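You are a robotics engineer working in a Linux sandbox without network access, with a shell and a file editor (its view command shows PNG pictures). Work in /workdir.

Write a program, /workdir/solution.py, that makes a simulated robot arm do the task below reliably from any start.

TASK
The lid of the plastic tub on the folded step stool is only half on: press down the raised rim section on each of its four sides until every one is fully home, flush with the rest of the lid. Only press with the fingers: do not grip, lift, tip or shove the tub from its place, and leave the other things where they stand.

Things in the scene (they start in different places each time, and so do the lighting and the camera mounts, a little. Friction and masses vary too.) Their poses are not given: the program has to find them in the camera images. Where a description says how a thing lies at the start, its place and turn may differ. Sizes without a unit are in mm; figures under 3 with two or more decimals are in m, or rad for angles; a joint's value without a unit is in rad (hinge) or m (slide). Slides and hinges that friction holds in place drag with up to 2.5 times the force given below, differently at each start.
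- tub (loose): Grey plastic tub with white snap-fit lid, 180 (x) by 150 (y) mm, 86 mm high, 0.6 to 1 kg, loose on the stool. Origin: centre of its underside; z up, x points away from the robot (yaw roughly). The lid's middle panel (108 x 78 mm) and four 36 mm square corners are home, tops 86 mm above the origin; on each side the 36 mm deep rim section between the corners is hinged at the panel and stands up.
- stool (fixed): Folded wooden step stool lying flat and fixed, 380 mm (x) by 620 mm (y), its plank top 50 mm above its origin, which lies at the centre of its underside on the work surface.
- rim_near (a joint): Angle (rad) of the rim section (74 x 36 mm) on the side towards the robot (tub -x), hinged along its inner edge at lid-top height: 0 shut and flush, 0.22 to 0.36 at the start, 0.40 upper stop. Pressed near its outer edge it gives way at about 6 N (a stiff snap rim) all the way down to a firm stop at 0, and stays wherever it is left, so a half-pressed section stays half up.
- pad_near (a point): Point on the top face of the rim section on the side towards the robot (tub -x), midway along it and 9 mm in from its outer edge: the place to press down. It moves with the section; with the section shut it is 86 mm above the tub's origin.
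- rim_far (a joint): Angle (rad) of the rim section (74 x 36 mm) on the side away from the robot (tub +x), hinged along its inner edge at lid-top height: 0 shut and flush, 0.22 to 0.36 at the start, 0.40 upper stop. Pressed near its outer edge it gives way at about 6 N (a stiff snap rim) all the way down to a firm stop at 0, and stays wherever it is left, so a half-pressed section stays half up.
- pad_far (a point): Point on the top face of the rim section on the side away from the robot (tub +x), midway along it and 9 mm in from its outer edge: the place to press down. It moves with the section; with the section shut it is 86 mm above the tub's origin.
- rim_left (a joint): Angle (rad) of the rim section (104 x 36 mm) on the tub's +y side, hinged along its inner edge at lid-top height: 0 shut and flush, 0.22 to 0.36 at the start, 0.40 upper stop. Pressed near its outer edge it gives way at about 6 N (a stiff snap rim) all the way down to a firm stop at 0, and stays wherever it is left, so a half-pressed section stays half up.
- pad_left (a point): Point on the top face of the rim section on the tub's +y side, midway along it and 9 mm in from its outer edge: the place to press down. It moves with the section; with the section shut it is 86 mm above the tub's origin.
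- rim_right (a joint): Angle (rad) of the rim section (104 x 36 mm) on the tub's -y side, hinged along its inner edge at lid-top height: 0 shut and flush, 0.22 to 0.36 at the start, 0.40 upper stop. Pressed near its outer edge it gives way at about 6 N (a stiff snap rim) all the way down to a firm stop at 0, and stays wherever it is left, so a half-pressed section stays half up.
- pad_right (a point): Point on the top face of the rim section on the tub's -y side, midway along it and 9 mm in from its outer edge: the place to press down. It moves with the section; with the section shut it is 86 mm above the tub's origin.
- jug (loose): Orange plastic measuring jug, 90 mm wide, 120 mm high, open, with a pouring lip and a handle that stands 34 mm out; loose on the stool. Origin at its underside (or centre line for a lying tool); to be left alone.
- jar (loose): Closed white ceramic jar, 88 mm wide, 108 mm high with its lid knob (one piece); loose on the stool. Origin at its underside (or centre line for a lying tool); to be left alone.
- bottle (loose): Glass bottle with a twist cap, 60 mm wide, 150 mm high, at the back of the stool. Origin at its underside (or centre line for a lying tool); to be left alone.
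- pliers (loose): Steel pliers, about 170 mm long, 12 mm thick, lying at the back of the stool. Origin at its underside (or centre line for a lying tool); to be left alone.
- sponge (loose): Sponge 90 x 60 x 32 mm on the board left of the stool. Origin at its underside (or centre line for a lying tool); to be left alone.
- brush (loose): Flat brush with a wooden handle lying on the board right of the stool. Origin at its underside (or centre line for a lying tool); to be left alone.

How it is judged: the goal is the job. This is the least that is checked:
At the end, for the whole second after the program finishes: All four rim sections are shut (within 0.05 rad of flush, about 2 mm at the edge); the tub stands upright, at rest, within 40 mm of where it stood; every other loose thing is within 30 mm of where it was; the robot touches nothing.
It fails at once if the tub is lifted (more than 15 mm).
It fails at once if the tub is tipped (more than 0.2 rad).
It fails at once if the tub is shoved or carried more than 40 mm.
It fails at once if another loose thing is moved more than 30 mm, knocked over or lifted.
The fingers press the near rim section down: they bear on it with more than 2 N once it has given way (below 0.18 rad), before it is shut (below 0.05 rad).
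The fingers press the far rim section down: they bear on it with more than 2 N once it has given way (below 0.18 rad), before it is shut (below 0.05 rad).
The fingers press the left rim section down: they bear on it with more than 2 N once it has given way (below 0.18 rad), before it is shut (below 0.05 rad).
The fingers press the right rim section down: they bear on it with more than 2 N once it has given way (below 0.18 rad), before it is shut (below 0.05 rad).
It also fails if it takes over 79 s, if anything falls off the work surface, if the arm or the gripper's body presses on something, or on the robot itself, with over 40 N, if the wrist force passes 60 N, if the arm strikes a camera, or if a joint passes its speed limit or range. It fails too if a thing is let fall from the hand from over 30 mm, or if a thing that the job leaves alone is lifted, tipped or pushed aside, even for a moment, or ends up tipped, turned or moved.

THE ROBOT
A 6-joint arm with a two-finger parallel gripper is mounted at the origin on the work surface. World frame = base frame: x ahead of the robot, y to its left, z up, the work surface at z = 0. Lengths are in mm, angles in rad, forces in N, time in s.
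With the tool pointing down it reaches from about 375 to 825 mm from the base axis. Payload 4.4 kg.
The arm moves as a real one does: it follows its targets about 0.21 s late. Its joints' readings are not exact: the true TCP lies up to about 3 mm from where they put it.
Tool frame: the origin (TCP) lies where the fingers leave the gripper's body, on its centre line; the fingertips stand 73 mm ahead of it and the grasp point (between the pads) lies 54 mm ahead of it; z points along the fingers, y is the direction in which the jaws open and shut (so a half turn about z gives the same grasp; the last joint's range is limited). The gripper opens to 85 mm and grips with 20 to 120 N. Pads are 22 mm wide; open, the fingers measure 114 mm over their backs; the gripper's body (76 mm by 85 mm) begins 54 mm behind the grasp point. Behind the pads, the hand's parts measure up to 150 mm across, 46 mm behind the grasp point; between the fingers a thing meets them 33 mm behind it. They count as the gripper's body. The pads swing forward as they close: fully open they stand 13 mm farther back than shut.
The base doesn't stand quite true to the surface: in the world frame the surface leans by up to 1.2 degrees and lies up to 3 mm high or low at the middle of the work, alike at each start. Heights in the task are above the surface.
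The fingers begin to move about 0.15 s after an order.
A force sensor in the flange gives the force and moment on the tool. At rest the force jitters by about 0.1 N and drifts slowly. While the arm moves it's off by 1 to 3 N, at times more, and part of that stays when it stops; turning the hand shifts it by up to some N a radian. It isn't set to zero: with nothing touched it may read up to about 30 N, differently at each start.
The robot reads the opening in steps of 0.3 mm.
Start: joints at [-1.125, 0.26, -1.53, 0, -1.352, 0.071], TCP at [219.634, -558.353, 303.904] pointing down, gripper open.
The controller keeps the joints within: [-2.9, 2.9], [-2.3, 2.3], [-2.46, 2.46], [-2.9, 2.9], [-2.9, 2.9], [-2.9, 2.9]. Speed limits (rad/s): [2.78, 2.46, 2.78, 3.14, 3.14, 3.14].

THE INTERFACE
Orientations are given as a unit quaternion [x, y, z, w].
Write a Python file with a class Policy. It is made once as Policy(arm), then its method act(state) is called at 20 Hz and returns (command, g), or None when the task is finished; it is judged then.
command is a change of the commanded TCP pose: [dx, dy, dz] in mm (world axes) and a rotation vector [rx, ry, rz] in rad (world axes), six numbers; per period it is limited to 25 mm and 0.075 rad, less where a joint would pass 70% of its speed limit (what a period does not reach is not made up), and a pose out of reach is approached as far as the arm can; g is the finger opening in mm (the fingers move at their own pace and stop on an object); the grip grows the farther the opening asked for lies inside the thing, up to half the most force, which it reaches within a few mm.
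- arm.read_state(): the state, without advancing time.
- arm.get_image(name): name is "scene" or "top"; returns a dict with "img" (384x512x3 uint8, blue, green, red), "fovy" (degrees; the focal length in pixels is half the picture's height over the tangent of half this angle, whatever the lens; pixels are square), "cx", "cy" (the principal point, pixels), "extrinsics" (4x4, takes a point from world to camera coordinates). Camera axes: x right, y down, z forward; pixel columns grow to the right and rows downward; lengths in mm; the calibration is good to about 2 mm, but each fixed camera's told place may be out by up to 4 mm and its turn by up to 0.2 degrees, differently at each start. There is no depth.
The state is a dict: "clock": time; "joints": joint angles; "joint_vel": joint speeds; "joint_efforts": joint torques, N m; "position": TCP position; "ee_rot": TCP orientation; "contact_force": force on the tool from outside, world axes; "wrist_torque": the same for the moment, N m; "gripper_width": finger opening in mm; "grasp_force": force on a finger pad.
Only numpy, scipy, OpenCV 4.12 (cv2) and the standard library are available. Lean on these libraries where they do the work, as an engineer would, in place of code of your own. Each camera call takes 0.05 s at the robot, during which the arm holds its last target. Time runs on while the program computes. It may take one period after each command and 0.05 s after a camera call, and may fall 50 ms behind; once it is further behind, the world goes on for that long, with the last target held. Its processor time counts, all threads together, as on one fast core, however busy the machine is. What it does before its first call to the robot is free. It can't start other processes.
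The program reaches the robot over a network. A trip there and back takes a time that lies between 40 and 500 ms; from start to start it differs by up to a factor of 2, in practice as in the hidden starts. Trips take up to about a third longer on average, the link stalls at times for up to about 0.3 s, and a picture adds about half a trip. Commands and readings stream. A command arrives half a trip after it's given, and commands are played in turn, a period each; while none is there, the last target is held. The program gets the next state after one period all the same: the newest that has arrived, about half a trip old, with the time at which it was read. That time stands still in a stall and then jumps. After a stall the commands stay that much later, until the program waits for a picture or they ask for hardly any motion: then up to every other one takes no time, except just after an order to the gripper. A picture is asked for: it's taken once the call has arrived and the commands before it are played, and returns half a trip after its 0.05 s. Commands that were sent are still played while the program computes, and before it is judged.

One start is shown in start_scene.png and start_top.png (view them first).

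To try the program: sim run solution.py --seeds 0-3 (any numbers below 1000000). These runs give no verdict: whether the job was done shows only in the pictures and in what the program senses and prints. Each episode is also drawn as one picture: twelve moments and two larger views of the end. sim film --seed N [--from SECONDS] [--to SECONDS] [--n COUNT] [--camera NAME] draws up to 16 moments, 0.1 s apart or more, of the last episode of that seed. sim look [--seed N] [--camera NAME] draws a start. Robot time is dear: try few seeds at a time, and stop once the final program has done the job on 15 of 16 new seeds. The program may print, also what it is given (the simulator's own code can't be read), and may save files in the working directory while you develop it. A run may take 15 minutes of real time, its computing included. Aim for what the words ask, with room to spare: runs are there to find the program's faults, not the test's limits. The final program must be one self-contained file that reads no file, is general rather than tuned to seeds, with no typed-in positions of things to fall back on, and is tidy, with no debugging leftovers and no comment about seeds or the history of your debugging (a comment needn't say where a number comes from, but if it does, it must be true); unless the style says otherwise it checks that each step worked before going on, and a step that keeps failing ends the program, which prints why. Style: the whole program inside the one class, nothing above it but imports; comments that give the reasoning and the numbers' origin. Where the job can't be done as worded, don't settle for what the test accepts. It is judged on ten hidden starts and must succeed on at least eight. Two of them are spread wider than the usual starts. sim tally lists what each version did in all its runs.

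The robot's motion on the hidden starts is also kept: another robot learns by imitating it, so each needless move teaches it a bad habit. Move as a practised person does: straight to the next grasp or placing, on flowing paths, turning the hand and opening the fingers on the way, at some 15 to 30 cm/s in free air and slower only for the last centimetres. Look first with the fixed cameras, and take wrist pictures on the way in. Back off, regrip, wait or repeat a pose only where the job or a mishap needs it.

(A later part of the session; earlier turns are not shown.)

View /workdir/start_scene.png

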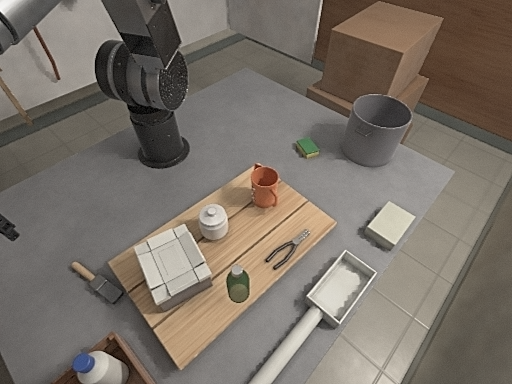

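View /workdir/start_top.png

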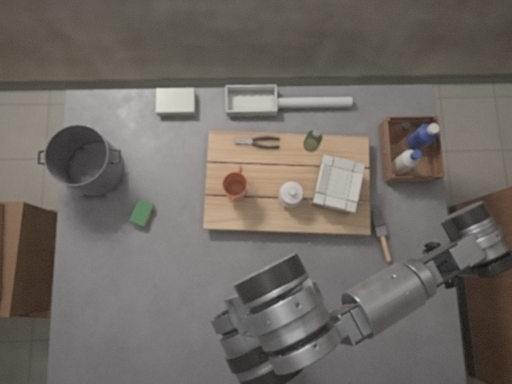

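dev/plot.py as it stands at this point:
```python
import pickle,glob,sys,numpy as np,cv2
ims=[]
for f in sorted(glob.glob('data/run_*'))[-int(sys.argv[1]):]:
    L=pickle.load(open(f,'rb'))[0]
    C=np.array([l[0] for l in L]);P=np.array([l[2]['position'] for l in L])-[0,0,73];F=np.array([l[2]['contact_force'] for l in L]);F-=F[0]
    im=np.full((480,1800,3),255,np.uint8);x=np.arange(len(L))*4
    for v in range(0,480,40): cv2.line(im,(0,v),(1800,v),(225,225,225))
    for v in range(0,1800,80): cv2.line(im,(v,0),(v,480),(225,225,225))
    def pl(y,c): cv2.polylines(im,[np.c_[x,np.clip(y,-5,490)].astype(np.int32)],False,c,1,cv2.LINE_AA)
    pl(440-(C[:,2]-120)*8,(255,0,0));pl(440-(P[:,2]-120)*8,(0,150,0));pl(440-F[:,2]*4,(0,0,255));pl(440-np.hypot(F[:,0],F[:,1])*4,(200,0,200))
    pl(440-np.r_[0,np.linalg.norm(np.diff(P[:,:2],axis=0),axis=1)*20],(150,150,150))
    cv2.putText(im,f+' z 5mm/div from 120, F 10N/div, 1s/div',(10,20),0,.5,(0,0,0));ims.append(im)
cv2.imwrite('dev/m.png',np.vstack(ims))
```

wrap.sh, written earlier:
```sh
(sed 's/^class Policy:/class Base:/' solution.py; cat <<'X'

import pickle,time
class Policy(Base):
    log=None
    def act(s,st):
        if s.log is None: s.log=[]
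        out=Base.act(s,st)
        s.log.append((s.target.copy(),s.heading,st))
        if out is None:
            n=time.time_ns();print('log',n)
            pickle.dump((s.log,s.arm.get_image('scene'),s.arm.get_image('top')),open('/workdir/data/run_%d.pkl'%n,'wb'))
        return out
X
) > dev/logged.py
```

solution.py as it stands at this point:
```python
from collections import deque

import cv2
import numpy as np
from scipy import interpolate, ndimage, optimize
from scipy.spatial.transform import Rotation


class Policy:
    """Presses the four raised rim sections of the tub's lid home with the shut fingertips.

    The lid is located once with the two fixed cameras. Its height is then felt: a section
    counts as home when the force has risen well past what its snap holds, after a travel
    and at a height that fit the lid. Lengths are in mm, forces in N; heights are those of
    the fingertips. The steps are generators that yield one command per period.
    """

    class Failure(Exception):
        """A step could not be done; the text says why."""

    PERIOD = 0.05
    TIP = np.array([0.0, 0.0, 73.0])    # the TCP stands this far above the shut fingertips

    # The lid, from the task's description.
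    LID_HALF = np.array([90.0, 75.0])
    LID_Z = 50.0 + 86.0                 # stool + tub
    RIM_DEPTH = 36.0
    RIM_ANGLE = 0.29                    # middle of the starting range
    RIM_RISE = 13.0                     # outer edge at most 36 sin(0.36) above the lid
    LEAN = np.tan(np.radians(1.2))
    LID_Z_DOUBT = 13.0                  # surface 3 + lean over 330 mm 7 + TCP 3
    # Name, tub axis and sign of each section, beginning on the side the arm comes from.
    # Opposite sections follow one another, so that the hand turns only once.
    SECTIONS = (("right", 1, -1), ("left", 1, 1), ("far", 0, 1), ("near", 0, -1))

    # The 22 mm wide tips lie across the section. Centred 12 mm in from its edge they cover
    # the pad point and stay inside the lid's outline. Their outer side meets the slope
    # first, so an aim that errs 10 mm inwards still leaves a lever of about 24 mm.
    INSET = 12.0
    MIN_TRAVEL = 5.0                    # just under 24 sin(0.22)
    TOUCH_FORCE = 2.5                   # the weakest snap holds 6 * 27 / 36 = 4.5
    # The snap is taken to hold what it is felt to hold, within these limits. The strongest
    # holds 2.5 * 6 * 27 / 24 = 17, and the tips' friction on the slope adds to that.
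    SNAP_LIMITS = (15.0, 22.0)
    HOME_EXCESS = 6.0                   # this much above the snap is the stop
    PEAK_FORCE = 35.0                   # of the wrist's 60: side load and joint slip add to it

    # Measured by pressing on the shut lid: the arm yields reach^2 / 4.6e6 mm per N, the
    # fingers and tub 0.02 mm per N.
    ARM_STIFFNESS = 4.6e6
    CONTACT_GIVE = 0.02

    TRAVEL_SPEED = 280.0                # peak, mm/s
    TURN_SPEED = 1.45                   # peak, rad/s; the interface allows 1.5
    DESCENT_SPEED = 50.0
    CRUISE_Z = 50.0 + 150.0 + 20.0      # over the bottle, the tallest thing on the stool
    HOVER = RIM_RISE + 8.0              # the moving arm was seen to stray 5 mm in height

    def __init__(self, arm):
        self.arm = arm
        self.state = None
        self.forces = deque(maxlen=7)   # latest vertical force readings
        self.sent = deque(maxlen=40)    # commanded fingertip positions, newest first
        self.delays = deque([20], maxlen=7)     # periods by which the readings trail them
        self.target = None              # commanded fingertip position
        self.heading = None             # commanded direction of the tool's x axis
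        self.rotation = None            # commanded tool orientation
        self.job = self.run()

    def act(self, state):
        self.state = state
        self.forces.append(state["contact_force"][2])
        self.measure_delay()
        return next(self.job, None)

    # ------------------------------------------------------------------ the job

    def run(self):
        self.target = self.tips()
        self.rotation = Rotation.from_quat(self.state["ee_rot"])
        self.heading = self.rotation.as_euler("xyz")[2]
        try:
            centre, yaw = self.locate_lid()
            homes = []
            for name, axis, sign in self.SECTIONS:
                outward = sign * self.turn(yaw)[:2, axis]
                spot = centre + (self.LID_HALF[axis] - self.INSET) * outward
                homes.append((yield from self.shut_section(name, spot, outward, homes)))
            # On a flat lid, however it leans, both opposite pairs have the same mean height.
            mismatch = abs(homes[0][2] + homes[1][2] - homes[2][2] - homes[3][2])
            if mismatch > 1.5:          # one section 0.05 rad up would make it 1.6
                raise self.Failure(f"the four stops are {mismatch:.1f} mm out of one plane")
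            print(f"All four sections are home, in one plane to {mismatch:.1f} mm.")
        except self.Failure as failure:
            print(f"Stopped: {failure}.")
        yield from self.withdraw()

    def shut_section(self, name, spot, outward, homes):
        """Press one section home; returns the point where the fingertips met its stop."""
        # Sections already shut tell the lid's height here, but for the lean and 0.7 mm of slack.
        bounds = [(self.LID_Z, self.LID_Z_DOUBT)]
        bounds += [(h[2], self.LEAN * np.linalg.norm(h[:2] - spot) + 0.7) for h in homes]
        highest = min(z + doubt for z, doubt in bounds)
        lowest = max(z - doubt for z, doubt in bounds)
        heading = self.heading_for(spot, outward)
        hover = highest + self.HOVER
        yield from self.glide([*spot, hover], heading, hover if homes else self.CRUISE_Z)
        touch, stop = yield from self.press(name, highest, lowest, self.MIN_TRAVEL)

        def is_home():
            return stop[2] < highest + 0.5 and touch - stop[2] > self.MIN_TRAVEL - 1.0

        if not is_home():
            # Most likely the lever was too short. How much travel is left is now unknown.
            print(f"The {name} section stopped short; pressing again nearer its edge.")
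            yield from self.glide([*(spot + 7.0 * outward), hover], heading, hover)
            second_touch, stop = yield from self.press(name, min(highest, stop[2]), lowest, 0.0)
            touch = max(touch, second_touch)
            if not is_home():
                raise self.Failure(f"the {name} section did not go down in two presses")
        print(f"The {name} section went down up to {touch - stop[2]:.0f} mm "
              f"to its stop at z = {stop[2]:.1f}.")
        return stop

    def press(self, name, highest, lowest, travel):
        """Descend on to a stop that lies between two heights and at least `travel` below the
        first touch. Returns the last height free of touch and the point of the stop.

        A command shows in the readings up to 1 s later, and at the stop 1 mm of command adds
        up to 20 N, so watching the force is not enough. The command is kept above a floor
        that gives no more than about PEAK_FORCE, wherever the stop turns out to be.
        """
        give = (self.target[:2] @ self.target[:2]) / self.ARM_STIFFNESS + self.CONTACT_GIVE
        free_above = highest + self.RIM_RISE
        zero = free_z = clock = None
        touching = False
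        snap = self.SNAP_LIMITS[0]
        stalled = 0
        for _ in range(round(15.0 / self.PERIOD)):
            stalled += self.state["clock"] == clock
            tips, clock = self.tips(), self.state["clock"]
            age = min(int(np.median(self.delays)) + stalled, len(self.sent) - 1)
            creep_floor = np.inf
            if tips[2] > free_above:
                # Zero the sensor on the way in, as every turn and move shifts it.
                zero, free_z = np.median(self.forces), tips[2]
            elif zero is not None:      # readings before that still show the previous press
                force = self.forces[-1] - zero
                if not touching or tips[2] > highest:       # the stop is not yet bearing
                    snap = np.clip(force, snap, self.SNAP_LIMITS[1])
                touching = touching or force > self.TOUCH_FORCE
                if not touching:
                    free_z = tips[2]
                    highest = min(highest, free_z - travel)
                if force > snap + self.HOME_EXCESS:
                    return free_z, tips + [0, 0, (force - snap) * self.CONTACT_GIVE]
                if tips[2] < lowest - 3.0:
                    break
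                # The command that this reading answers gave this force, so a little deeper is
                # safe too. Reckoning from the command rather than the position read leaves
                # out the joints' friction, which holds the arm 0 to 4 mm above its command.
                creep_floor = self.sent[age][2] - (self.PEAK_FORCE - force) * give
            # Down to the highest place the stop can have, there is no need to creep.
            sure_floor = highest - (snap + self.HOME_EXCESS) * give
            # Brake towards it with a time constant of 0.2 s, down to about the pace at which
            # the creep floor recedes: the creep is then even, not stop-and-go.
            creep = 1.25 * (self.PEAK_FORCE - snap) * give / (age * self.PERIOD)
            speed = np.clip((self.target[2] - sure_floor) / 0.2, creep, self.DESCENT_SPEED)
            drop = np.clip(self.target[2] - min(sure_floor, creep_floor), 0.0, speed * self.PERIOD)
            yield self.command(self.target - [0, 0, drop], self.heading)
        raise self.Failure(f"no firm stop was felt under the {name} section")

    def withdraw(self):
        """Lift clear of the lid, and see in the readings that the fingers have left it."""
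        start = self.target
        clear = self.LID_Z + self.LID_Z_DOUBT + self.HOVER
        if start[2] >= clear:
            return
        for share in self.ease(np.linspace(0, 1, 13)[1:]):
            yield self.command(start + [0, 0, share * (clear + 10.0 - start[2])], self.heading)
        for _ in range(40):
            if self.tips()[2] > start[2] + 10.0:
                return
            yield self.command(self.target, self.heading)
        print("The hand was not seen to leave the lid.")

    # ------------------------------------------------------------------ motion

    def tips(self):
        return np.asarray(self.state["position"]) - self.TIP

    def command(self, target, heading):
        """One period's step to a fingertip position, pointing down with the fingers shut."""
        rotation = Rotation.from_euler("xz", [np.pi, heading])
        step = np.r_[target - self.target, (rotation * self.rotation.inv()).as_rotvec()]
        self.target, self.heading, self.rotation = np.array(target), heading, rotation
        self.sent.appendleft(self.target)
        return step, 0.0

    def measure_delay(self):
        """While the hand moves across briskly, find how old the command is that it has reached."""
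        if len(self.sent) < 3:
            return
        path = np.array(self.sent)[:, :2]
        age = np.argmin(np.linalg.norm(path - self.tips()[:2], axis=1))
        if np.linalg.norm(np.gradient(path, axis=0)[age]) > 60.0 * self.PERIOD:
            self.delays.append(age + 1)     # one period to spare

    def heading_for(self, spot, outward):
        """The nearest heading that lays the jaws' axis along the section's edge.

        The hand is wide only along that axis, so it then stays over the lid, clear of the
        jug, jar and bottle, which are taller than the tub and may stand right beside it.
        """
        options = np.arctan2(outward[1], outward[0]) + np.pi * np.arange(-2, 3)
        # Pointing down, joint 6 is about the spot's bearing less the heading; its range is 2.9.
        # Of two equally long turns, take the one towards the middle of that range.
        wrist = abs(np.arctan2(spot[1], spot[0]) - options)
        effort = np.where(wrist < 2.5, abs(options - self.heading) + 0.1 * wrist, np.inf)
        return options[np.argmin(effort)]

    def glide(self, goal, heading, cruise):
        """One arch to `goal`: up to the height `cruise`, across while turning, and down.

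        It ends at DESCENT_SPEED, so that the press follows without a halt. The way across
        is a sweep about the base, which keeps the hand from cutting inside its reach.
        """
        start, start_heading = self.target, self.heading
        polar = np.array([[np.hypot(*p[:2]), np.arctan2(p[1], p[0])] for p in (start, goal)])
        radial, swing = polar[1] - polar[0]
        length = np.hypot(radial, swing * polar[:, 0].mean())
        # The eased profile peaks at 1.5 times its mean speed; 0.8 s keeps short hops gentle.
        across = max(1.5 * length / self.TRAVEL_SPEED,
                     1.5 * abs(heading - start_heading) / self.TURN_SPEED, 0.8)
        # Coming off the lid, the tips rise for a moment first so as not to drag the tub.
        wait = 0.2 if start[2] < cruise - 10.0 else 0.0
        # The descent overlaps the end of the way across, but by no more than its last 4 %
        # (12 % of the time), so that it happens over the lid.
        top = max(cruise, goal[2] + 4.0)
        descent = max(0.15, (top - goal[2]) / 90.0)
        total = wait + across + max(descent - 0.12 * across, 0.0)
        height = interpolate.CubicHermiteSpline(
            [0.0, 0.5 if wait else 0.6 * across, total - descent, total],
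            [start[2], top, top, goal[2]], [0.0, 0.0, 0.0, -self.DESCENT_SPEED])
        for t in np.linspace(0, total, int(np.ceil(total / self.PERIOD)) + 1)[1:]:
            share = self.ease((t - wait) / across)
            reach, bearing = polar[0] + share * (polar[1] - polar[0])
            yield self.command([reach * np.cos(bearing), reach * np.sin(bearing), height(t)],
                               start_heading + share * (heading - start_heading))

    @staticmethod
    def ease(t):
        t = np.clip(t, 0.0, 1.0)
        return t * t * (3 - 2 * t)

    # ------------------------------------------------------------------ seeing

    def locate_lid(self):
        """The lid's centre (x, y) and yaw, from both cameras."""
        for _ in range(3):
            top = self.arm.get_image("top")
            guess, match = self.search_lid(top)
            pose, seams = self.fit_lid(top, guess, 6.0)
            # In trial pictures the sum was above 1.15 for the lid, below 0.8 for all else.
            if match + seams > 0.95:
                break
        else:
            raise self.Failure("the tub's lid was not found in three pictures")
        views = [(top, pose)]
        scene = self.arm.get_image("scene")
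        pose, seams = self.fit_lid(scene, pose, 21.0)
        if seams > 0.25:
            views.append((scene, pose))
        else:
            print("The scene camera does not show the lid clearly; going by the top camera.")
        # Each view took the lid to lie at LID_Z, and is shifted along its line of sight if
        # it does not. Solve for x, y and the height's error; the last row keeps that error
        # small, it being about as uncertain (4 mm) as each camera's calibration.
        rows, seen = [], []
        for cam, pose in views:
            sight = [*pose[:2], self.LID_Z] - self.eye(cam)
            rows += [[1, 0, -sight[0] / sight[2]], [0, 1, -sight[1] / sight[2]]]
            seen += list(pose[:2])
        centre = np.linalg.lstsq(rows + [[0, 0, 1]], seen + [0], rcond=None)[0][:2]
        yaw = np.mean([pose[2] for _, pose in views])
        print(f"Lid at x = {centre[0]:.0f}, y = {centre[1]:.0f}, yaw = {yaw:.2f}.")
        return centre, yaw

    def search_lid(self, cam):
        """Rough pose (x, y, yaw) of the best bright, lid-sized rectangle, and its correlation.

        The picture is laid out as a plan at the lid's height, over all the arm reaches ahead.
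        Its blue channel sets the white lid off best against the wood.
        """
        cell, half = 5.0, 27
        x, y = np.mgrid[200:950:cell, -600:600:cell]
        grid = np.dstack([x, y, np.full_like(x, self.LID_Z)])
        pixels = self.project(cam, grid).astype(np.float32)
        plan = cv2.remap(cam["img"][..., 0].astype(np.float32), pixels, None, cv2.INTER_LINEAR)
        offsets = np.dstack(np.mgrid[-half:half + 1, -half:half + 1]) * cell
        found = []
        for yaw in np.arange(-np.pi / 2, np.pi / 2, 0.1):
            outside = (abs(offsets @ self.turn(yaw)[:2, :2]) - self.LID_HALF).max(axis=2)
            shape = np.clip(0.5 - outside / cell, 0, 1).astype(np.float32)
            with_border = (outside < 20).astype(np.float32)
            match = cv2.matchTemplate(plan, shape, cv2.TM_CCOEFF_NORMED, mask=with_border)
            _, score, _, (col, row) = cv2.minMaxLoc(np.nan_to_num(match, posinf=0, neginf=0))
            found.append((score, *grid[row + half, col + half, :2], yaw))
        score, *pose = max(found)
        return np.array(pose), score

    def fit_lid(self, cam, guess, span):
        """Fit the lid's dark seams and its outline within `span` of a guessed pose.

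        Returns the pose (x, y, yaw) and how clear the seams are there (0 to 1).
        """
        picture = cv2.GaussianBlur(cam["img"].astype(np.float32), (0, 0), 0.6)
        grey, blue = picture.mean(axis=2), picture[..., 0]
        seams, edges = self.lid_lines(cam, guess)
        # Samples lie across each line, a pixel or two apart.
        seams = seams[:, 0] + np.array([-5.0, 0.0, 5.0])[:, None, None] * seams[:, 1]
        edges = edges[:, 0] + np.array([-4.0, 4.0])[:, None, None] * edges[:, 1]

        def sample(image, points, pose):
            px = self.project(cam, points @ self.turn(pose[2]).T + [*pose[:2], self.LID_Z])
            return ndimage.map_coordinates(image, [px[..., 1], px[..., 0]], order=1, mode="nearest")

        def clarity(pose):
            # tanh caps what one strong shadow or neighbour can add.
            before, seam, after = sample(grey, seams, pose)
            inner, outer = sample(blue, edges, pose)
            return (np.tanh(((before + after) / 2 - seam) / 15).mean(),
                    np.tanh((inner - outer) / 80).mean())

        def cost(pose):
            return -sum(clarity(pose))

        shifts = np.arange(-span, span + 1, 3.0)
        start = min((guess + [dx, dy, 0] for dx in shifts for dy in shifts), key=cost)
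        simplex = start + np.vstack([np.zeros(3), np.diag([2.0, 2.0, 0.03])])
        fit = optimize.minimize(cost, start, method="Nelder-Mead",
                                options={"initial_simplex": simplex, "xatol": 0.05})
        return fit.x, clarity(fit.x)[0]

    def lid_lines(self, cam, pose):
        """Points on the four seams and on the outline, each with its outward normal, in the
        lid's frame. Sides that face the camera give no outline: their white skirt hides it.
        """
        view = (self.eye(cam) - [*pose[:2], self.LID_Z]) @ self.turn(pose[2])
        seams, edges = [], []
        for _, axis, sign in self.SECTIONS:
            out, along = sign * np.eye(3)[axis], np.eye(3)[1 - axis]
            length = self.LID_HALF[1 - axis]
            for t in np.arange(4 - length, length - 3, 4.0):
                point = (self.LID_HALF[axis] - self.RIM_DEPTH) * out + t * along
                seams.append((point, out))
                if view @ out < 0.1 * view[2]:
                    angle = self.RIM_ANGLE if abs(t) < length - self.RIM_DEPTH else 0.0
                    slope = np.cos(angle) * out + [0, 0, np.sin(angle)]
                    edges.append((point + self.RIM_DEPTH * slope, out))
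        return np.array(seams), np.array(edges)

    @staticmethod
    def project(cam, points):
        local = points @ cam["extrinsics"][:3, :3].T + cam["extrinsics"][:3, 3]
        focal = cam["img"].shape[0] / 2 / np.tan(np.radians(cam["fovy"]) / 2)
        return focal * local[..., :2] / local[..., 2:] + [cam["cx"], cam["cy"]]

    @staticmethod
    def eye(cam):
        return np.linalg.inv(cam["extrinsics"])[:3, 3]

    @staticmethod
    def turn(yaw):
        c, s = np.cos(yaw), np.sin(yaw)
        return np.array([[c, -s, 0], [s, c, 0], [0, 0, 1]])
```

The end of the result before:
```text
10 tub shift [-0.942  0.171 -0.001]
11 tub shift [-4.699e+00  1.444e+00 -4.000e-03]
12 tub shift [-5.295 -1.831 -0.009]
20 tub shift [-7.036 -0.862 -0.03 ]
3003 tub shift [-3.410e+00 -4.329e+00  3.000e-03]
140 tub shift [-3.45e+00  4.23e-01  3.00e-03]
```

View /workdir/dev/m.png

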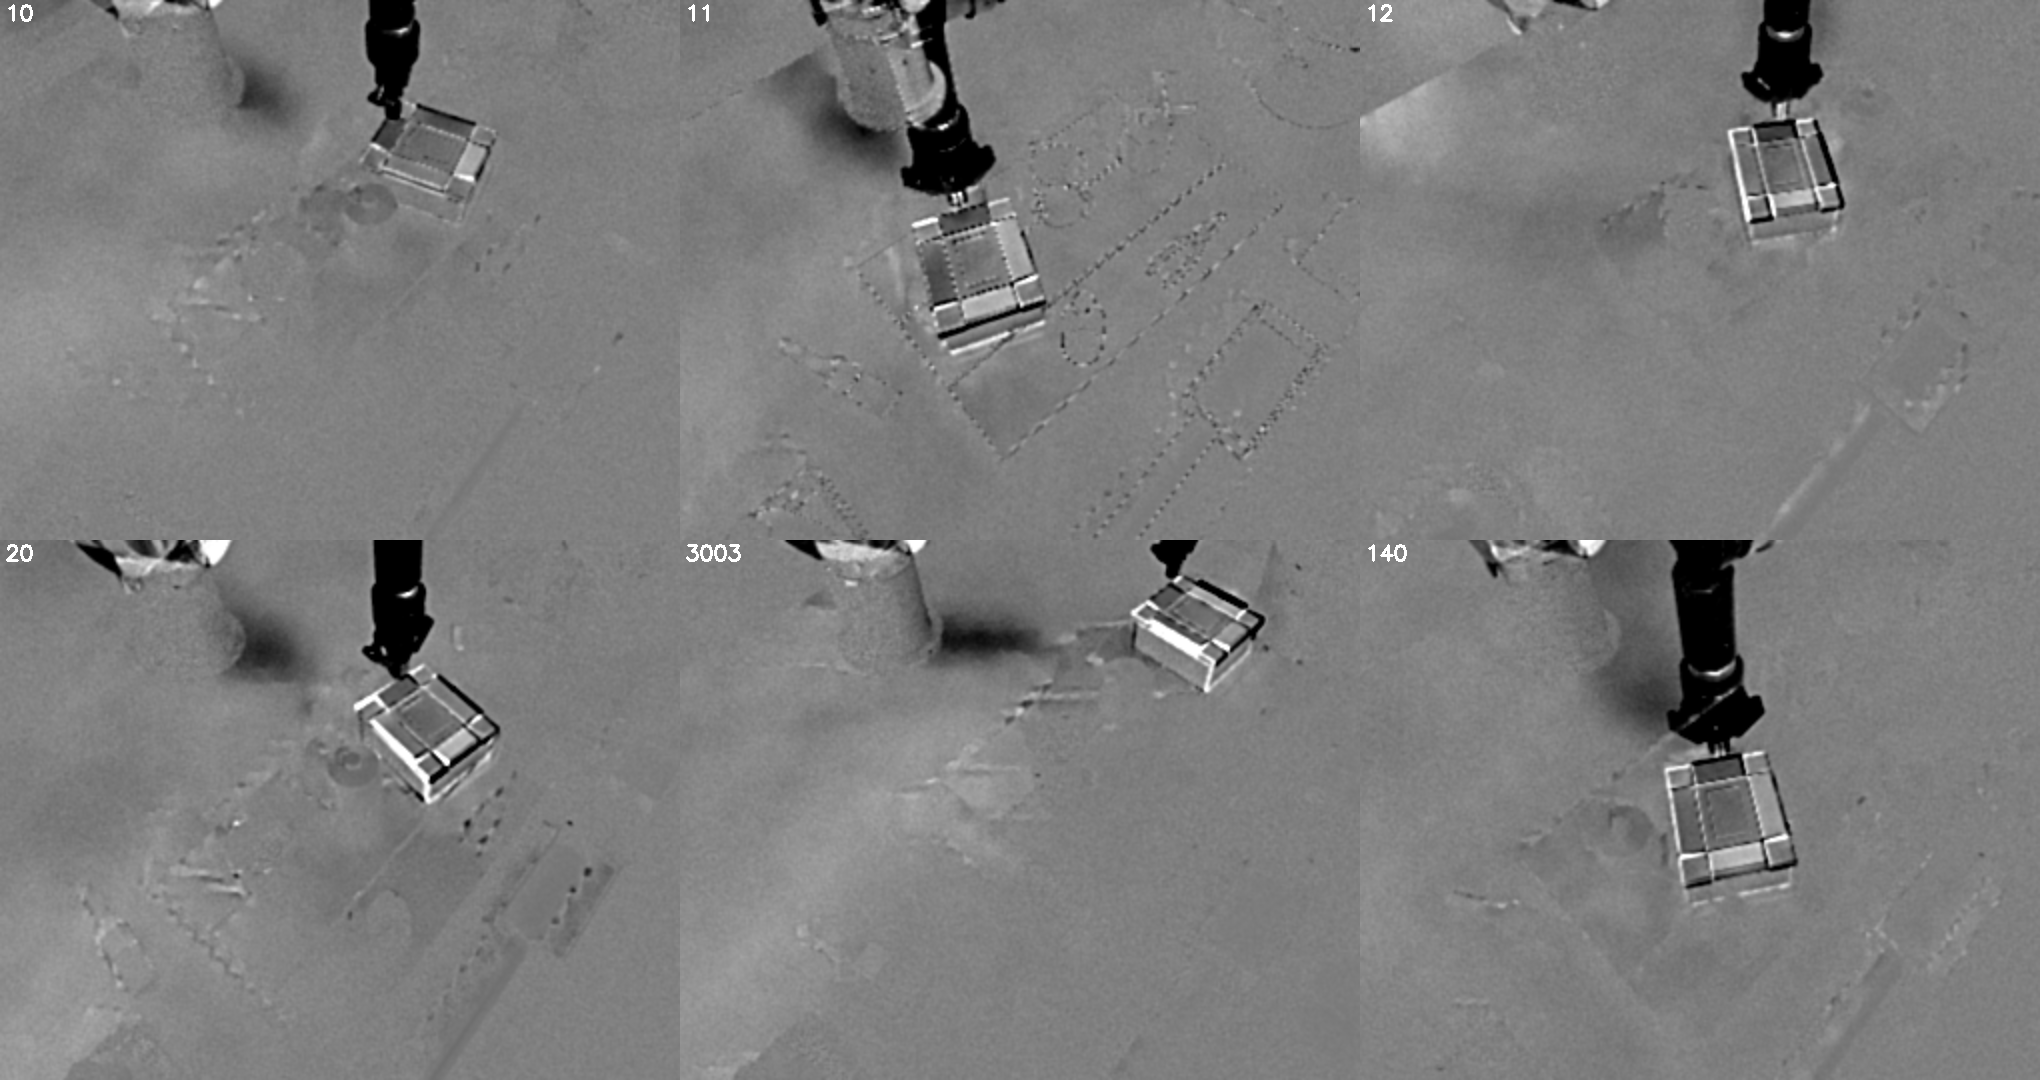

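```bash
cd /workdir; cat > dev/dr.py <<'E'
import pickle,glob,sys,numpy as np
from scipy import ndimage
np.set_printoptions(precision=1,suppress=True,linewidth=170)
for f in sorted(glob.glob('data/run_*'))[-int(sys.argv[1]):]:
    L=pickle.load(open(f,'rb'))[0]
    C=np.array([l[0] for l in L]);P=np.array([l[2]['position'] for l in L])-[0,0,73];F=np.array([l[2]['contact_force'] for l in L]);F-=F[0]
    lab,n=ndimage.label((F[:,2]>3)&(P[:,2]<146));print(f[-10:])
    for j in range(n):
        i=np.where(lab==j+1)[0];k=i[F[i,2].argmax()];c=C[i[len(i)//3],:2]
        print('  touch',P[i[0],:2]-c,'peak',P[k,:2]-c,'F',F[k],'last',P[i[-1],:2]-c,'then',*[np.r_[P[m,:2]-c,P[m,2]-P[k,2]] for m in range(i[-1]+1,min(i[-1]+3,len(P)))])
E
python3 dev/dr.py 7
```

```text
276931.pkl
  touch [-0.  -0.3] peak [ 0.6 -0.5] F [-7.3 -2.1 31.3] last [-0.7  0.3] then [-2.5  3.9  2.5] [-1.5  7.   5.8]
  touch [ 0.5 -0.9] peak [ 1.2 -0.5] F [-8.4  7.1 37.1] last [ 0.4 -0.4] then [-1.3 -0.1  0.7] [-2.7  0.1  1.5]
  touch [ 2.7 -1.1] peak [ 0.4 -0.7] F [-5.8  4.6 31.1] last [ 0.3 -0.6] then [-0.2 -0.5  0.5] [-2.6  0.2  2.9]
  touch [-0.4 -0.3] peak [-0.1 -0.3] F [-9.5  4.9 33.4] last [-0.2 -0.2] then [-2.   0.2  0.8] [-4.9  1.   3.2]
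677488.pkl
  touch [ 0.1 -0.3] peak [ 0.2 -0.4] F [-7.  -2.4 29.3] last [-0.9 -0.3] then [-2.6  0.1  1.3] [-3.1  0.8  2.7]
  touch [ 2.  -0.3] peak [1.7 0.1] F [-7.8  2.6 34. ] last [ 1.4 -0. ] then [-1.5 -0.9  1.1] [-3.  -1.3  2.3]
  touch [2.  0.3] peak [ 1.9 -0.1] F [-10.5  -1.6  37.4] last [ 1.5 -0.2] then [ 0.4 -0.3  1.2] [-1.1 -0.2  3.1]
  touch [-0.2 -1. ] peak [ 0.4 -0.3] F [-11.2   1.1  31.6] last [ 0.2 -0.4] then [-1.5 -1.   0.7] [-4.3 -1.9  3. ]
638472.pkl
  touch [-0.  -0.3] peak [ 0.8 -0.2] F [-10.2  -3.3  35.9] last [-0.3 -0.1] then [-2.1  0.5  1.1] [-4.   1.9  2.4]
  touch [-0.3 -1. ] peak [ 0.2 -0.3] F [-12.4   0.8  34.6] last [-0.8 -0.7] then [-2.8 -1.6  1.2] [-3.9 -2.   3.3]
  touch [2.3 0.4] peak [3.2 0.6] F [-8.4  0.4 30.7] last [3.1 0.6] then [2.3 0.3 0.6] [ 1.2 -0.   1.8]
  touch [-0.3 -1. ] peak [ 0.3 -0.8] F [-9.7 -4.1 30.9] last [-0.1 -0.9] then [-1.9 -1.4  0.9] [-4.  -2.   2.5]
633751.pkl
  touch [ 0.1 -0.2] peak [ 0.2 -0.3] F [ 0.1 -3.8  7.5] last [ 0.1 -0.3] then [-1.  -0.3 -0.9] [-3.9 -0.6  0.4]
  touch [ 0.2 -0.3] peak [ 0.6 -0.3] F [-7.2 -4.4 26. ] last [-0.5 -0.3] then [-2.1 -0.4  1. ] [-3.5  0.3  2.8]
  touch [ 0.8 -0.6] peak [1.1 0. ] F [-7.6  2.2 35.6] last [ 0.5 -0.2] then [-0.8 -0.6  0.6] [-2.9 -1.2  1.7]
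  touch [1.3 0.5] peak [ 1.8 -0.2] F [ 1.6 -1.7  5.9] last [ 0.6 -0.4] then [-1.6 -0.7  0.2] [-3.5 -1.   1.3]
  touch [-0.2 -0.1] peak [1.1 0. ] F [-10.3  -6.3  26.8] last [ 0.1 -0.1] then [-0.8 -0.3  2.1] [-2.8 -0.6  4.1]
  touch [-0.4 -0.6] peak [ 0.2 -0.3] F [-11.4  -0.9  26.1] last [-0.1 -0.4] then [-2.6 -0.9  1.1] [-4.8 -1.5  3.5]
029596.pkl
  touch [ 0.1 -0.3] peak [ 0.4 -0.4] F [-11.5   0.9  32.7] last [-0.2 -0.1] then [-1.3  0.8  0.6] [-2.1  3.2  2.6]
  touch [ 1.  -0.8] peak [ 1.4 -0.3] F [-7.4  6.4 34.2] last [-0.1 -0.2] then [-2.8 -0.1  1.3] [-3.7 -0.1  4.7]
  touch [ 2.1 -0.1] peak [ 3.4 -0.9] F [-5.4 -0.1 29.7] last [ 2.8 -0.8] then [ 0.9 -0.4  2.2] [-0.2 -0.2  3.5]
  touch [-0.2 -0.7] peak [ 0.4 -0.6] F [-9.   2.6 32.1] last [-0.4 -0.5] then [-3.7 -0.2  2. ] [-5.4 -0.1  5.4]
193904.pkl
  touch [ 0.2 -0.3] peak [ 0.4 -0.2] F [-6.6 -9.8 30.7] last [ 0.2 -0.3] then [-1.3 -0.8  0.5] [-3.1 -0.9  1.9]
  touch [ 1.  -0.1] peak [0.9 0.4] F [-9.6 -2.1 34.3] last [ 0.5 -0.1] then [-1.  -1.5  1. ] [-2.5 -2.8  2.3]
  touch [1.5 0.8] peak [1.7 0.8] F [-2.  -2.5 28.8] last [1.7 0.7] then [0.6 0.  0.5] [-1.1 -1.   2.9]
  touch [ 0.1 -1.2] peak [ 0.2 -0.4] F [-10.5  -3.1  33.3] last [ 0.2 -0.5] then [-0.4 -1.1  0.4] [-1.9 -2.6  1.4]
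785765.pkl
  touch [ 0.2 -0.3] peak [ 0.3 -0.3] F [ -7.4 -10.   32. ] last [-0.5 -0.5] then [-2.4 -0.5  1.4] [-3.5  1.1  3.9]
  touch [1.3 0.3] peak [1.2 0.8] F [-7.4 -1.2 33.9] last [0.8 0.3] then [-1.5 -1.7  1.1] [-2.7 -2.8  2.9]
  touch [1.9 1.2] peak [2.3 1. ] F [-3.3 -5.6 30.6] last [1.7 0.7] then [ 0.2 -0.3  2. ] [-2.  -1.1  4.5]
  touch [ 0.1 -0.9] peak [ 0.5 -0.2] F [-16.   -5.8  49.5] last [ 0.3 -0.5] then [-1.3 -2.   1.2] [-2.6 -3.2  2.5]
```

```bash
cd /workdir; cat > dev/dj.py <<'E'
import pickle,glob,sys,numpy as np
from scipy import ndimage
np.set_printoptions(precision=1,suppress=True,linewidth=170)
for f in sorted(glob.glob('data/run_*'))[-int(sys.argv[1]):]:
    L=pickle.load(open(f,'rb'))[0]
    from scipy.spatial.transform import Rotation as R
    P=np.array([l[2]['position']+R.from_quat(l[2]['ee_rot']).apply([0,0,73]) for l in L]);F=np.array([l[2]['contact_force'] for l in L]);F-=F[0];Q=np.array([l[2]['joints'] for l in L])
    lab,n=ndimage.label((F[:,2]>3)&(P[:,2]<146));print(f[-10:]);r=np.hypot(P[:,0],P[:,1])
    for j in range(n):
        i=np.where(lab==j+1)[0];k=i[-1]-3;print(' press',j,'r %.0f'%r[k],'dr touch->peak %.1f'%(r[k]-r[i[0]]))
        for m in range(k+1,min(k+8,len(P))): print('   %.2f'%(L[m][2]['clock']-L[k][2]['clock']),'dq235',(Q[m]-Q[k])[[1,2,4]]*1e3,'dr %.1f dz %.1f'%(r[m]-r[k],P[m,2]-P[k,2]),F[m])
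E
python3 dev/dj.py 2
```

```text
193904.pkl
 press 0 r 472 dr touch->peak 0.3
   0.07 dq235 [-0.  -0.  -0.1] dr -0.0 dz 0.0 [-6.6 -9.7 30.5]
   0.12 dq235 [-0. -0. -0.] dr -0.0 dz -0.0 [-6.4 -9.9 30.5]
   0.16 dq235 [-0.1  0.  -0.9] dr -0.3 dz 0.1 [ 0.9 -1.5 23.5]
   0.23 dq235 [-1.1 -0.  -6.7] dr -2.2 dz 0.5 [-1.3  0.2  0.6]
   0.28 dq235 [ -2.2   1.8 -16. ] dr -4.3 dz 1.9 [-1.  -0.4  0.1]
   0.32 dq235 [ -2.9   6.3 -24. ] dr -4.4 dz 4.3 [-2.  -0.6 -0.3]
   0.36 dq235 [ -3.   14.3 -31.7] dr -2.6 dz 8.1 [-1.9 -1.5 -1. ]
 press 1 r 544 dr touch->peak 0.3
   0.04 dq235 [ 0. -0.  0.] dr -0.0 dz -0.0 [-9.6 -2.1 34.3]
   0.07 dq235 [0. 0. 0.] dr 0.0 dz -0.0 [-9.4 -1.9 34.2]
   0.15 dq235 [-0.5 -0.  -2.5] dr -0.8 dz 0.3 [ 3.3  5.7 11.2]
   0.20 dq235 [-1.9 -0.1 -9.8] dr -3.3 dz 1.0 [-0.2 -0.2  0.2]
   0.25 dq235 [ -4.1   0.2 -18.2] dr -5.7 dz 2.3 [-0.9 -0.4  0.2]
   0.30 dq235 [ -7.6   2.4 -26.8] dr -6.8 dz 5.3 [-0.7 -0.5 -0.8]
   0.35 dq235 [-11.7   6.8 -33.8] dr -5.9 dz 9.6 [-1.   0.4 -0.4]
 press 2 r 570 dr touch->peak 0.3
   0.04 dq235 [ 0. -0. -0.] dr -0.0 dz -0.0 [-2.1 -2.5 28.5]
   0.09 dq235 [ 0.1 -0.1  0. ] dr -0.1 dz -0.1 [-1.8 -2.2 28.3]
   0.12 dq235 [ 0.  -0.  -0.1] dr -0.1 dz -0.0 [-1.4 -1.8 28.5]
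   0.20 dq235 [-1.2 -0.3 -4.7] dr -1.6 dz 0.5 [1.7 2.2 0.1]
   0.26 dq235 [ -5.6  -0.4 -13.5] dr -4.0 dz 2.9 [ 1.4  1.6 -0.2]
   0.31 dq235 [-13.9  -3.2 -20.7] dr -6.5 dz 6.3 [2.1 1.1 0.3]
   0.35 dq235 [-24.8  -9.1 -26.1] dr -9.5 dz 9.7 [2.4 1.6 0.3]
 press 3 r 447 dr touch->peak 0.9
   0.05 dq235 [ 0. -0. -0.] dr -0.0 dz -0.0 [-10.4  -2.8  33. ]
   0.09 dq235 [ 0.  -0.  -0.1] dr -0.0 dz -0.0 [-10.4  -3.1  33.2]
   0.14 dq235 [-0.1 -0.1 -0.4] dr -0.2 dz 0.0 [-4.9  0.4 28.4]
   0.19 dq235 [-1.  -0.2 -3.5] dr -1.2 dz 0.4 [4.5 3.6 1.7]
   0.23 dq235 [ -3.1  -0.1 -12.1] dr -3.8 dz 1.4 [ 1.5  1.8 -0.1]
   0.29 dq235 [ -8.2   2.1 -27.1] dr -6.8 dz 4.7 [ 1.   2.  -0.8]
   0.35 dq235 [-16.5   8.7 -43.1] dr -7.1 dz 11.4 [ 0.6  1.9 -1. ]
785765.pkl
 press 0 r 583 dr touch->peak 0.0
   0.06 dq235 [-0.   0.1 -0. ] dr 0.0 dz 0.0 [-7.5 -9.9 31.6]
   0.11 dq235 [-0.1  0.1 -1.5] dr -0.4 dz 0.1 [ 7.   2.7 21.7]
   0.14 dq235 [-0.4  0.3 -3.4] dr -1.0 dz 0.3 [5.6 1.2 8.8]
   0.19 dq235 [ -0.7   2.1 -12.2] dr -3.1 dz 1.4 [0.4 0.7 0.8]
   0.24 dq235 [ -0.7   7.5 -21.9] dr -3.6 dz 4.0 [-0.7 -0.4  1. ]
   0.31 dq235 [ -0.7  22.5 -34.8] dr 0.2 dz 11.0 [ 0.3 -0.5 -1.4]
   0.35 dq235 [  0.1  36.2 -42.1] dr 5.0 dz 17.1 [ 0.8 -0.7 -0.2]
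 press 1 r 653 dr touch->peak 0.3
   0.04 dq235 [-0.  0.  0.] dr 0.0 dz 0.0 [-7.2 -0.6 33.3]
   0.10 dq235 [-0.1  0.1 -0.9] dr -0.3 dz 0.1 [ 1.9 10.3 27.5]
   0.13 dq235 [-0.3 -0.  -2.4] dr -0.8 dz 0.2 [ 4.6  8.3 15.7]
   0.20 dq235 [ -1.7  -0.1 -13.4] dr -4.6 dz 1.1 [-0.4  0.6 -0. ]
   0.25 dq235 [ -3.6   1.1 -21.7] dr -6.5 dz 2.9 [ 0.1  1.  -0.6]
   0.29 dq235 [ -5.7   4.  -27.8] dr -6.8 dz 5.6 [-0.9  1.  -0.4]
   0.34 dq235 [ -8.4   8.7 -33.7] dr -5.8 dz 9.7 [-0.4  0.2 -0.1]
 press 2 r 681 dr touch->peak 0.4
   0.04 dq235 [-0.  0.  0.] dr 0.0 dz 0.0 [-3.3 -5.6 30.6]
   0.10 dq235 [-0.1  0.1 -0.7] dr -0.2 dz 0.1 [ 7.2 -1.5 25.5]
   0.14 dq235 [-0.7 -0.2 -2.5] dr -0.9 dz 0.4 [ 4.6 -0.2  3.3]
   0.19 dq235 [-3.5 -0.7 -9. ] dr -2.9 dz 2.0 [ 0.5 -1.6  0.4]
   0.24 dq235 [ -9.8  -4.5 -14. ] dr -5.4 dz 4.5 [ 2.2 -3.  -0.3]
   0.29 dq235 [-21.4 -13.8 -18. ] dr -9.4 dz 7.7 [ 2.4 -2.4  0.4]
   0.33 dq235 [-32.2 -23.6 -19.2] dr -12.9 dz 10.2 [ 2.  -2.   0.3]
 press 3 r 556 dr touch->peak 1.0
   0.05 dq235 [-0.  0.  0.] dr 0.0 dz 0.0 [-15.8  -5.8  49.4]
   0.10 dq235 [-0.   0.1 -0.1] dr 0.0 dz 0.0 [-14.4  -5.   48.3]
   0.14 dq235 [-0.4  0.  -1.4] dr -0.4 dz 0.3 [ 4.7  6.7 23.9]
   0.20 dq235 [-2.3 -0.2 -9.3] dr -3.0 dz 1.2 [ 1.9 -0.9 -0.6]
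   0.23 dq235 [ -4.2   0.3 -17.1] dr -5.1 dz 2.5 [ 1.2 -1.4 -1. ]
   0.31 dq235 [-11.3   5.8 -35.4] dr -7.2 dz 9.0 [ 2.  -2.1 -1.1]
```

```bash
cd /workdir; cp solution.py dev/v9.py; cat > dev/ed.py <<'E'
s=open('solution.py').read()
def rep(a,b):
    global s
    assert s.count(a)==1,a
    s=s.replace(a,b)
rep('''
    # The lid, from the task's''','''    SHOULDER_Z = 346.0                  # height of joint 2, fitted to joint and TCP readings

    # The lid, from the task's''')
rep('''        self.rotation = None            # commanded tool orientation
''','''        self.tcp = None                 # commanded TCP position
        self.rotation = None            # commanded tool orientation
''')
rep('''        self.target = self.tips()
''','''        self.target = self.tips()
        self.tcp = self.target + self.TIP
''')
rep('''        for share in self.ease(np.linspace(0, 1, 13)[1:]):
            yield self.command(start + [0, 0, share * (clear + 10.0 - start[2])], self.heading)
''','''        for t in np.arange(1, 17) * self.PERIOD:
            rise = self.ease(t / 0.8) * (clear + 10.0 - start[2])
            yield self.command(start + [0, 0, rise], self.heading, self.lift_off(rise, t))
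''')
rep('''    def command(self, target, heading):
        """One period's step to a fingertip position, pointing down with the fingers shut."""
        rotation = Rotation.from_euler("xz", [np.pi, heading])
        step = np.r_[target - self.target, (rotation * self.rotation.inv()).as_rotvec()]
        self.target, self.heading, self.rotation = np.array(target), heading, rotation
        self.sent.appendleft(self.target)
        return step, 0.0
''','''    def command(self, target, heading, shoulder_rise=0.0):
        """One period's step to a fingertip position, pointing down with the fingers shut.

        `shoulder_rise` mm of the height are gained by turning the whole arm about its
        shoulder, which leans the hand and carries it a little outwards.
        """
        target = np.array(target)
        reach = np.linalg.norm(target[:2])
        radial = np.array([*target[:2], 0.0]) / reach
        lean = shoulder_rise / reach
        tcp = target + self.TIP
        tcp += lean * (self.SHOULDER_Z - tcp[2]) * radial
        rotation = (Rotation.from_rotvec(lean * np.cross(radial, [0, 0, 1]))
                    * Rotation.from_euler("xz", [np.pi, heading]))
        step = np.r_[tcp - self.tcp, (rotation * self.rotation.inv()).as_rotvec()]
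        self.target, self.heading, self.tcp, self.rotation = target, heading, tcp, rotation
        self.sent.appendleft(target)
        return step, 0.0

    def lift_off(self, rise, t):
        """How much of the rise to leave to the shoulder, `t` s after starting off the lid.

        In a straight lift the wrist answers some 0.1 s before the big joints and swings the
        tips inwards while they still bear on the lid, dragging the tub. So the first 10 mm
        or so come from the shoulder alone, and the hand straightens once it is in the air.
        """
        return 12.0 * np.tanh(rise / 12.0) * (1 - self.ease((t - 0.3) / 0.5))
''')
rep('''        wait = 0.2 if start[2] < cruise - 10.0 else 0.0
''','''        on_lid = start[2] < cruise - 10.0
        wait = 0.25 if on_lid else 0.0
''')
rep('0.5 if wait else','0.5 if on_lid else')
rep('''            yield self.command([reach * np.cos(bearing), reach * np.sin(bearing), height(t)],
                               start_heading + share * (heading - start_heading))
''','''            z = float(height(t))
            yield self.command([reach * np.cos(bearing), reach * np.sin(bearing), z],
                               start_heading + share * (heading - start_heading),
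                               self.lift_off(z - start[2], t) if on_lid else 0.0)
''')
open('solution.py','w').write(s)
E
python3 dev/ed.py; sh dev/wrap.sh; sim run dev/logged.py --seeds 12 | grep -v drawn; sim run dev/logged.py --seeds 3003 | grep -v drawn; sim tally | tail -1; python3 dev/dj.py 1;python3 dev/dr.py 2; python3 dev/plot.py 2
```

View /workdir/dev/m.png

```text
seed 12: ran (23.45 s, 0.12 s of it while the program computed)
  peaks (forces smoothed over 0.04 s; joint_speed as a share of its limit): {'wrist_N': 32.36, 'joint_speed': 0.49}
  printed:
    Lid at x = 527, y = 70, yaw = -0.62.
    The right section went down up to 7 mm to its stop at z = 130.5.
    The left section went down up to 12 mm to its stop at z = 131.4.
    The far section went down up to 10 mm to its stop at z = 131.6.
    The near section went down up to 7 mm to its stop at z = 130.4.
    All four sections are home, in one plane to 0.0 mm.
    log 1799214308563477174
1 run
seed 3003: ran (25.04 s, 0.12 s of it while the program computed)
  peaks (forces smoothed over 0.04 s; joint_speed as a share of its limit): {'wrist_N': 39.95, 'joint_speed': 0.48}
  printed:
    Lid at x = 510, y = 344, yaw = -0.02.
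    The right section went down up to 11 mm to its stop at z = 130.8.
    The left section went down up to 15 mm to its stop at z = 131.0.
    The far section went down up to 11 mm to its stop at z = 131.7.
    The near section went down up to 6 mm to its stop at z = 130.2.
    All four sections are home, in one plane to 0.1 mm.
    log 1799214332497423747
1 run
The program as it stands hasn't run.
423747.pkl
 press 0 r 582 dr touch->peak 0.0
   0.03 dq235 [ 0. -0.  0.] dr 0.0 dz -0.0 [ -7.7 -10.6  30.4]
   0.08 dq235 [-0. -0.  0.] dr 0.0 dz 0.0 [-5.6 -7.4 27.4]
   0.13 dq235 [-0.8 -0.1  0.2] dr 0.2 dz 0.4 [-2.6 -2.5  6.2]
   0.20 dq235 [-3.7 -0.2  0.2] dr 0.8 dz 2.0 [ 0.1  0.2 -0.4]
   0.24 dq235 [-6.3 -0.1  0.3] dr 1.3 dz 3.6 [ 0.8  0.3 -0.2]
   0.29 dq235 [-10.    0.6  -5.1] dr 0.6 dz 6.1 [-0.  -0.3 -1. ]
   0.32 dq235 [-12.2   3.1 -11.5] dr 0.1 dz 8.5 [-0.6 -1.1 -1.5]
 press 1 r 656 dr touch->peak -0.1
   0.05 dq235 [-0. -0.  0.] dr -0.0 dz -0.0 [-6.5 -1.3 31.5]
   0.09 dq235 [-0. -0.  0.] dr -0.0 dz 0.0 [-6.6 -1.6 31. ]
   0.14 dq235 [-0.5 -0.2  0. ] dr 0.0 dz 0.2 [-6.3 -2.3 11.7]
   0.19 dq235 [-1.9 -0.2  0.2] dr 0.4 dz 1.2 [0.1 0.4 0. ]
   0.24 dq235 [-4.6 -0.2  0.2] dr 0.9 dz 2.9 [-0.2  1.1  0.1]
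   0.28 dq235 [-7.8 -0.2 -3.2] dr 0.4 dz 5.0 [ 0.2  0.8 -1. ]
   0.34 dq235 [-13.5  -0.2 -12.6] dr -1.9 dz 8.7 [-0.7  0.9 -0.5]
 press 2 r 684 dr touch->peak 0.5
   0.03 dq235 [ 0.  0. -0.] dr 0.0 dz 0.0 [-3.  -6.3 30.2]
   0.08 dq235 [ 0.  0. -0.] dr 0.0 dz 0.0 [-3.5 -6.2 30.4]
   0.16 dq235 [-0.5 -0.1 -0. ] dr 0.0 dz 0.3 [-3.4 -6.5  9.5]
   0.21 dq235 [-2.1 -0.5  0.2] dr 0.2 dz 1.2 [ 0.7 -1.5  0.5]
   0.26 dq235 [-5.6 -1.7  0.1] dr 0.3 dz 3.0 [ 0.6 -1.8 -0.4]
   0.31 dq235 [-12.5  -5.2  -2.2] dr -0.9 dz 5.9 [ 2.  -2.2 -0.5]
   0.34 dq235 [-19.3  -9.6  -5.6] dr -3.1 dz 8.4 [ 1.8 -1.8 -1.6]
 press 3 r 553 dr touch->peak 0.9
   0.05 dq235 [-0. -0. -0.] dr -0.0 dz 0.0 [-12.   -7.2  38.4]
   0.10 dq235 [-0.  0.  0.] dr 0.0 dz 0.0 [-12.4  -7.   38.3]
   0.13 dq235 [-0.2 -0.  -0. ] dr 0.0 dz 0.1 [-11.8  -7.3  30. ]
   0.19 dq235 [-1.7 -0.2  0.2] dr 0.4 dz 0.8 [ 0.8 -1.7 -0.1]
   0.25 dq235 [-4.9 -0.2  0.3] dr 1.0 dz 2.6 [ 0.8 -1.8 -0.2]
   0.29 dq235 [-8.5 -0.2 -0.2] dr 1.7 dz 4.6 [ 1.8 -0.3  0.3]
   0.35 dq235 [-15.6  -0.2  -9.2] dr -0.2 dz 8.5 [ 0.5 -1.2 -1.3]
477174.pkl
  touch [ 0.1 -0.4] peak [ 0.4 -0.3] F [-8.5 -2.7 26.8] last [ 0.4 -0.3] then [ 0.8 -0.3  1.3] [ 1.3 -0.   3.2]
  touch [ 2.  -0.2] peak [1.8 0.1] F [-7.5  2.5 32.2] last [1.8 0.1] then [2.  0.1 0.9] [2.2 0.2 2.1]
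  touch [2.  0.3] peak [ 1.9 -0. ] F [-5.9 -2.6 27.6] last [ 1.9 -0.1] then [ 2.1 -0.   0.7] [2.5 0.  2.4]
  touch [-0.5 -1. ] peak [ 0.3 -0.4] F [-9.1  0.5 28.4] last [ 0.4 -0.4] then [ 0.6 -0.3  0.8] [ 1.1 -0.2  2.6]
423747.pkl
  touch [ 0.3 -0.3] peak [ 0.3 -0.3] F [ -7.7 -10.6  30.4] last [ 0.4 -0.1] then [0.7 0.2 2.1] [0.8 0.8 3.6]
  touch [1.9 0.3] peak [1.2 1. ] F [-6.5 -1.7 31.5] last [1.3 1. ] then [1.4 1.1 1.1] [1.7 1.4 2.9]
  touch [1.7 1.3] peak [2.2 1. ] F [-3.5 -6.2 30.4] last [2.2 1. ] then [2.3 1.1 1.2] [2.3 1.1 3. ]
  touch [ 0.1 -1.2] peak [ 0.3 -0.3] F [-12.2  -7.   38.6] last [ 0.2 -0.3] then [ 0.4 -0.1  0.8] [0.8 0.2 2.6]
```

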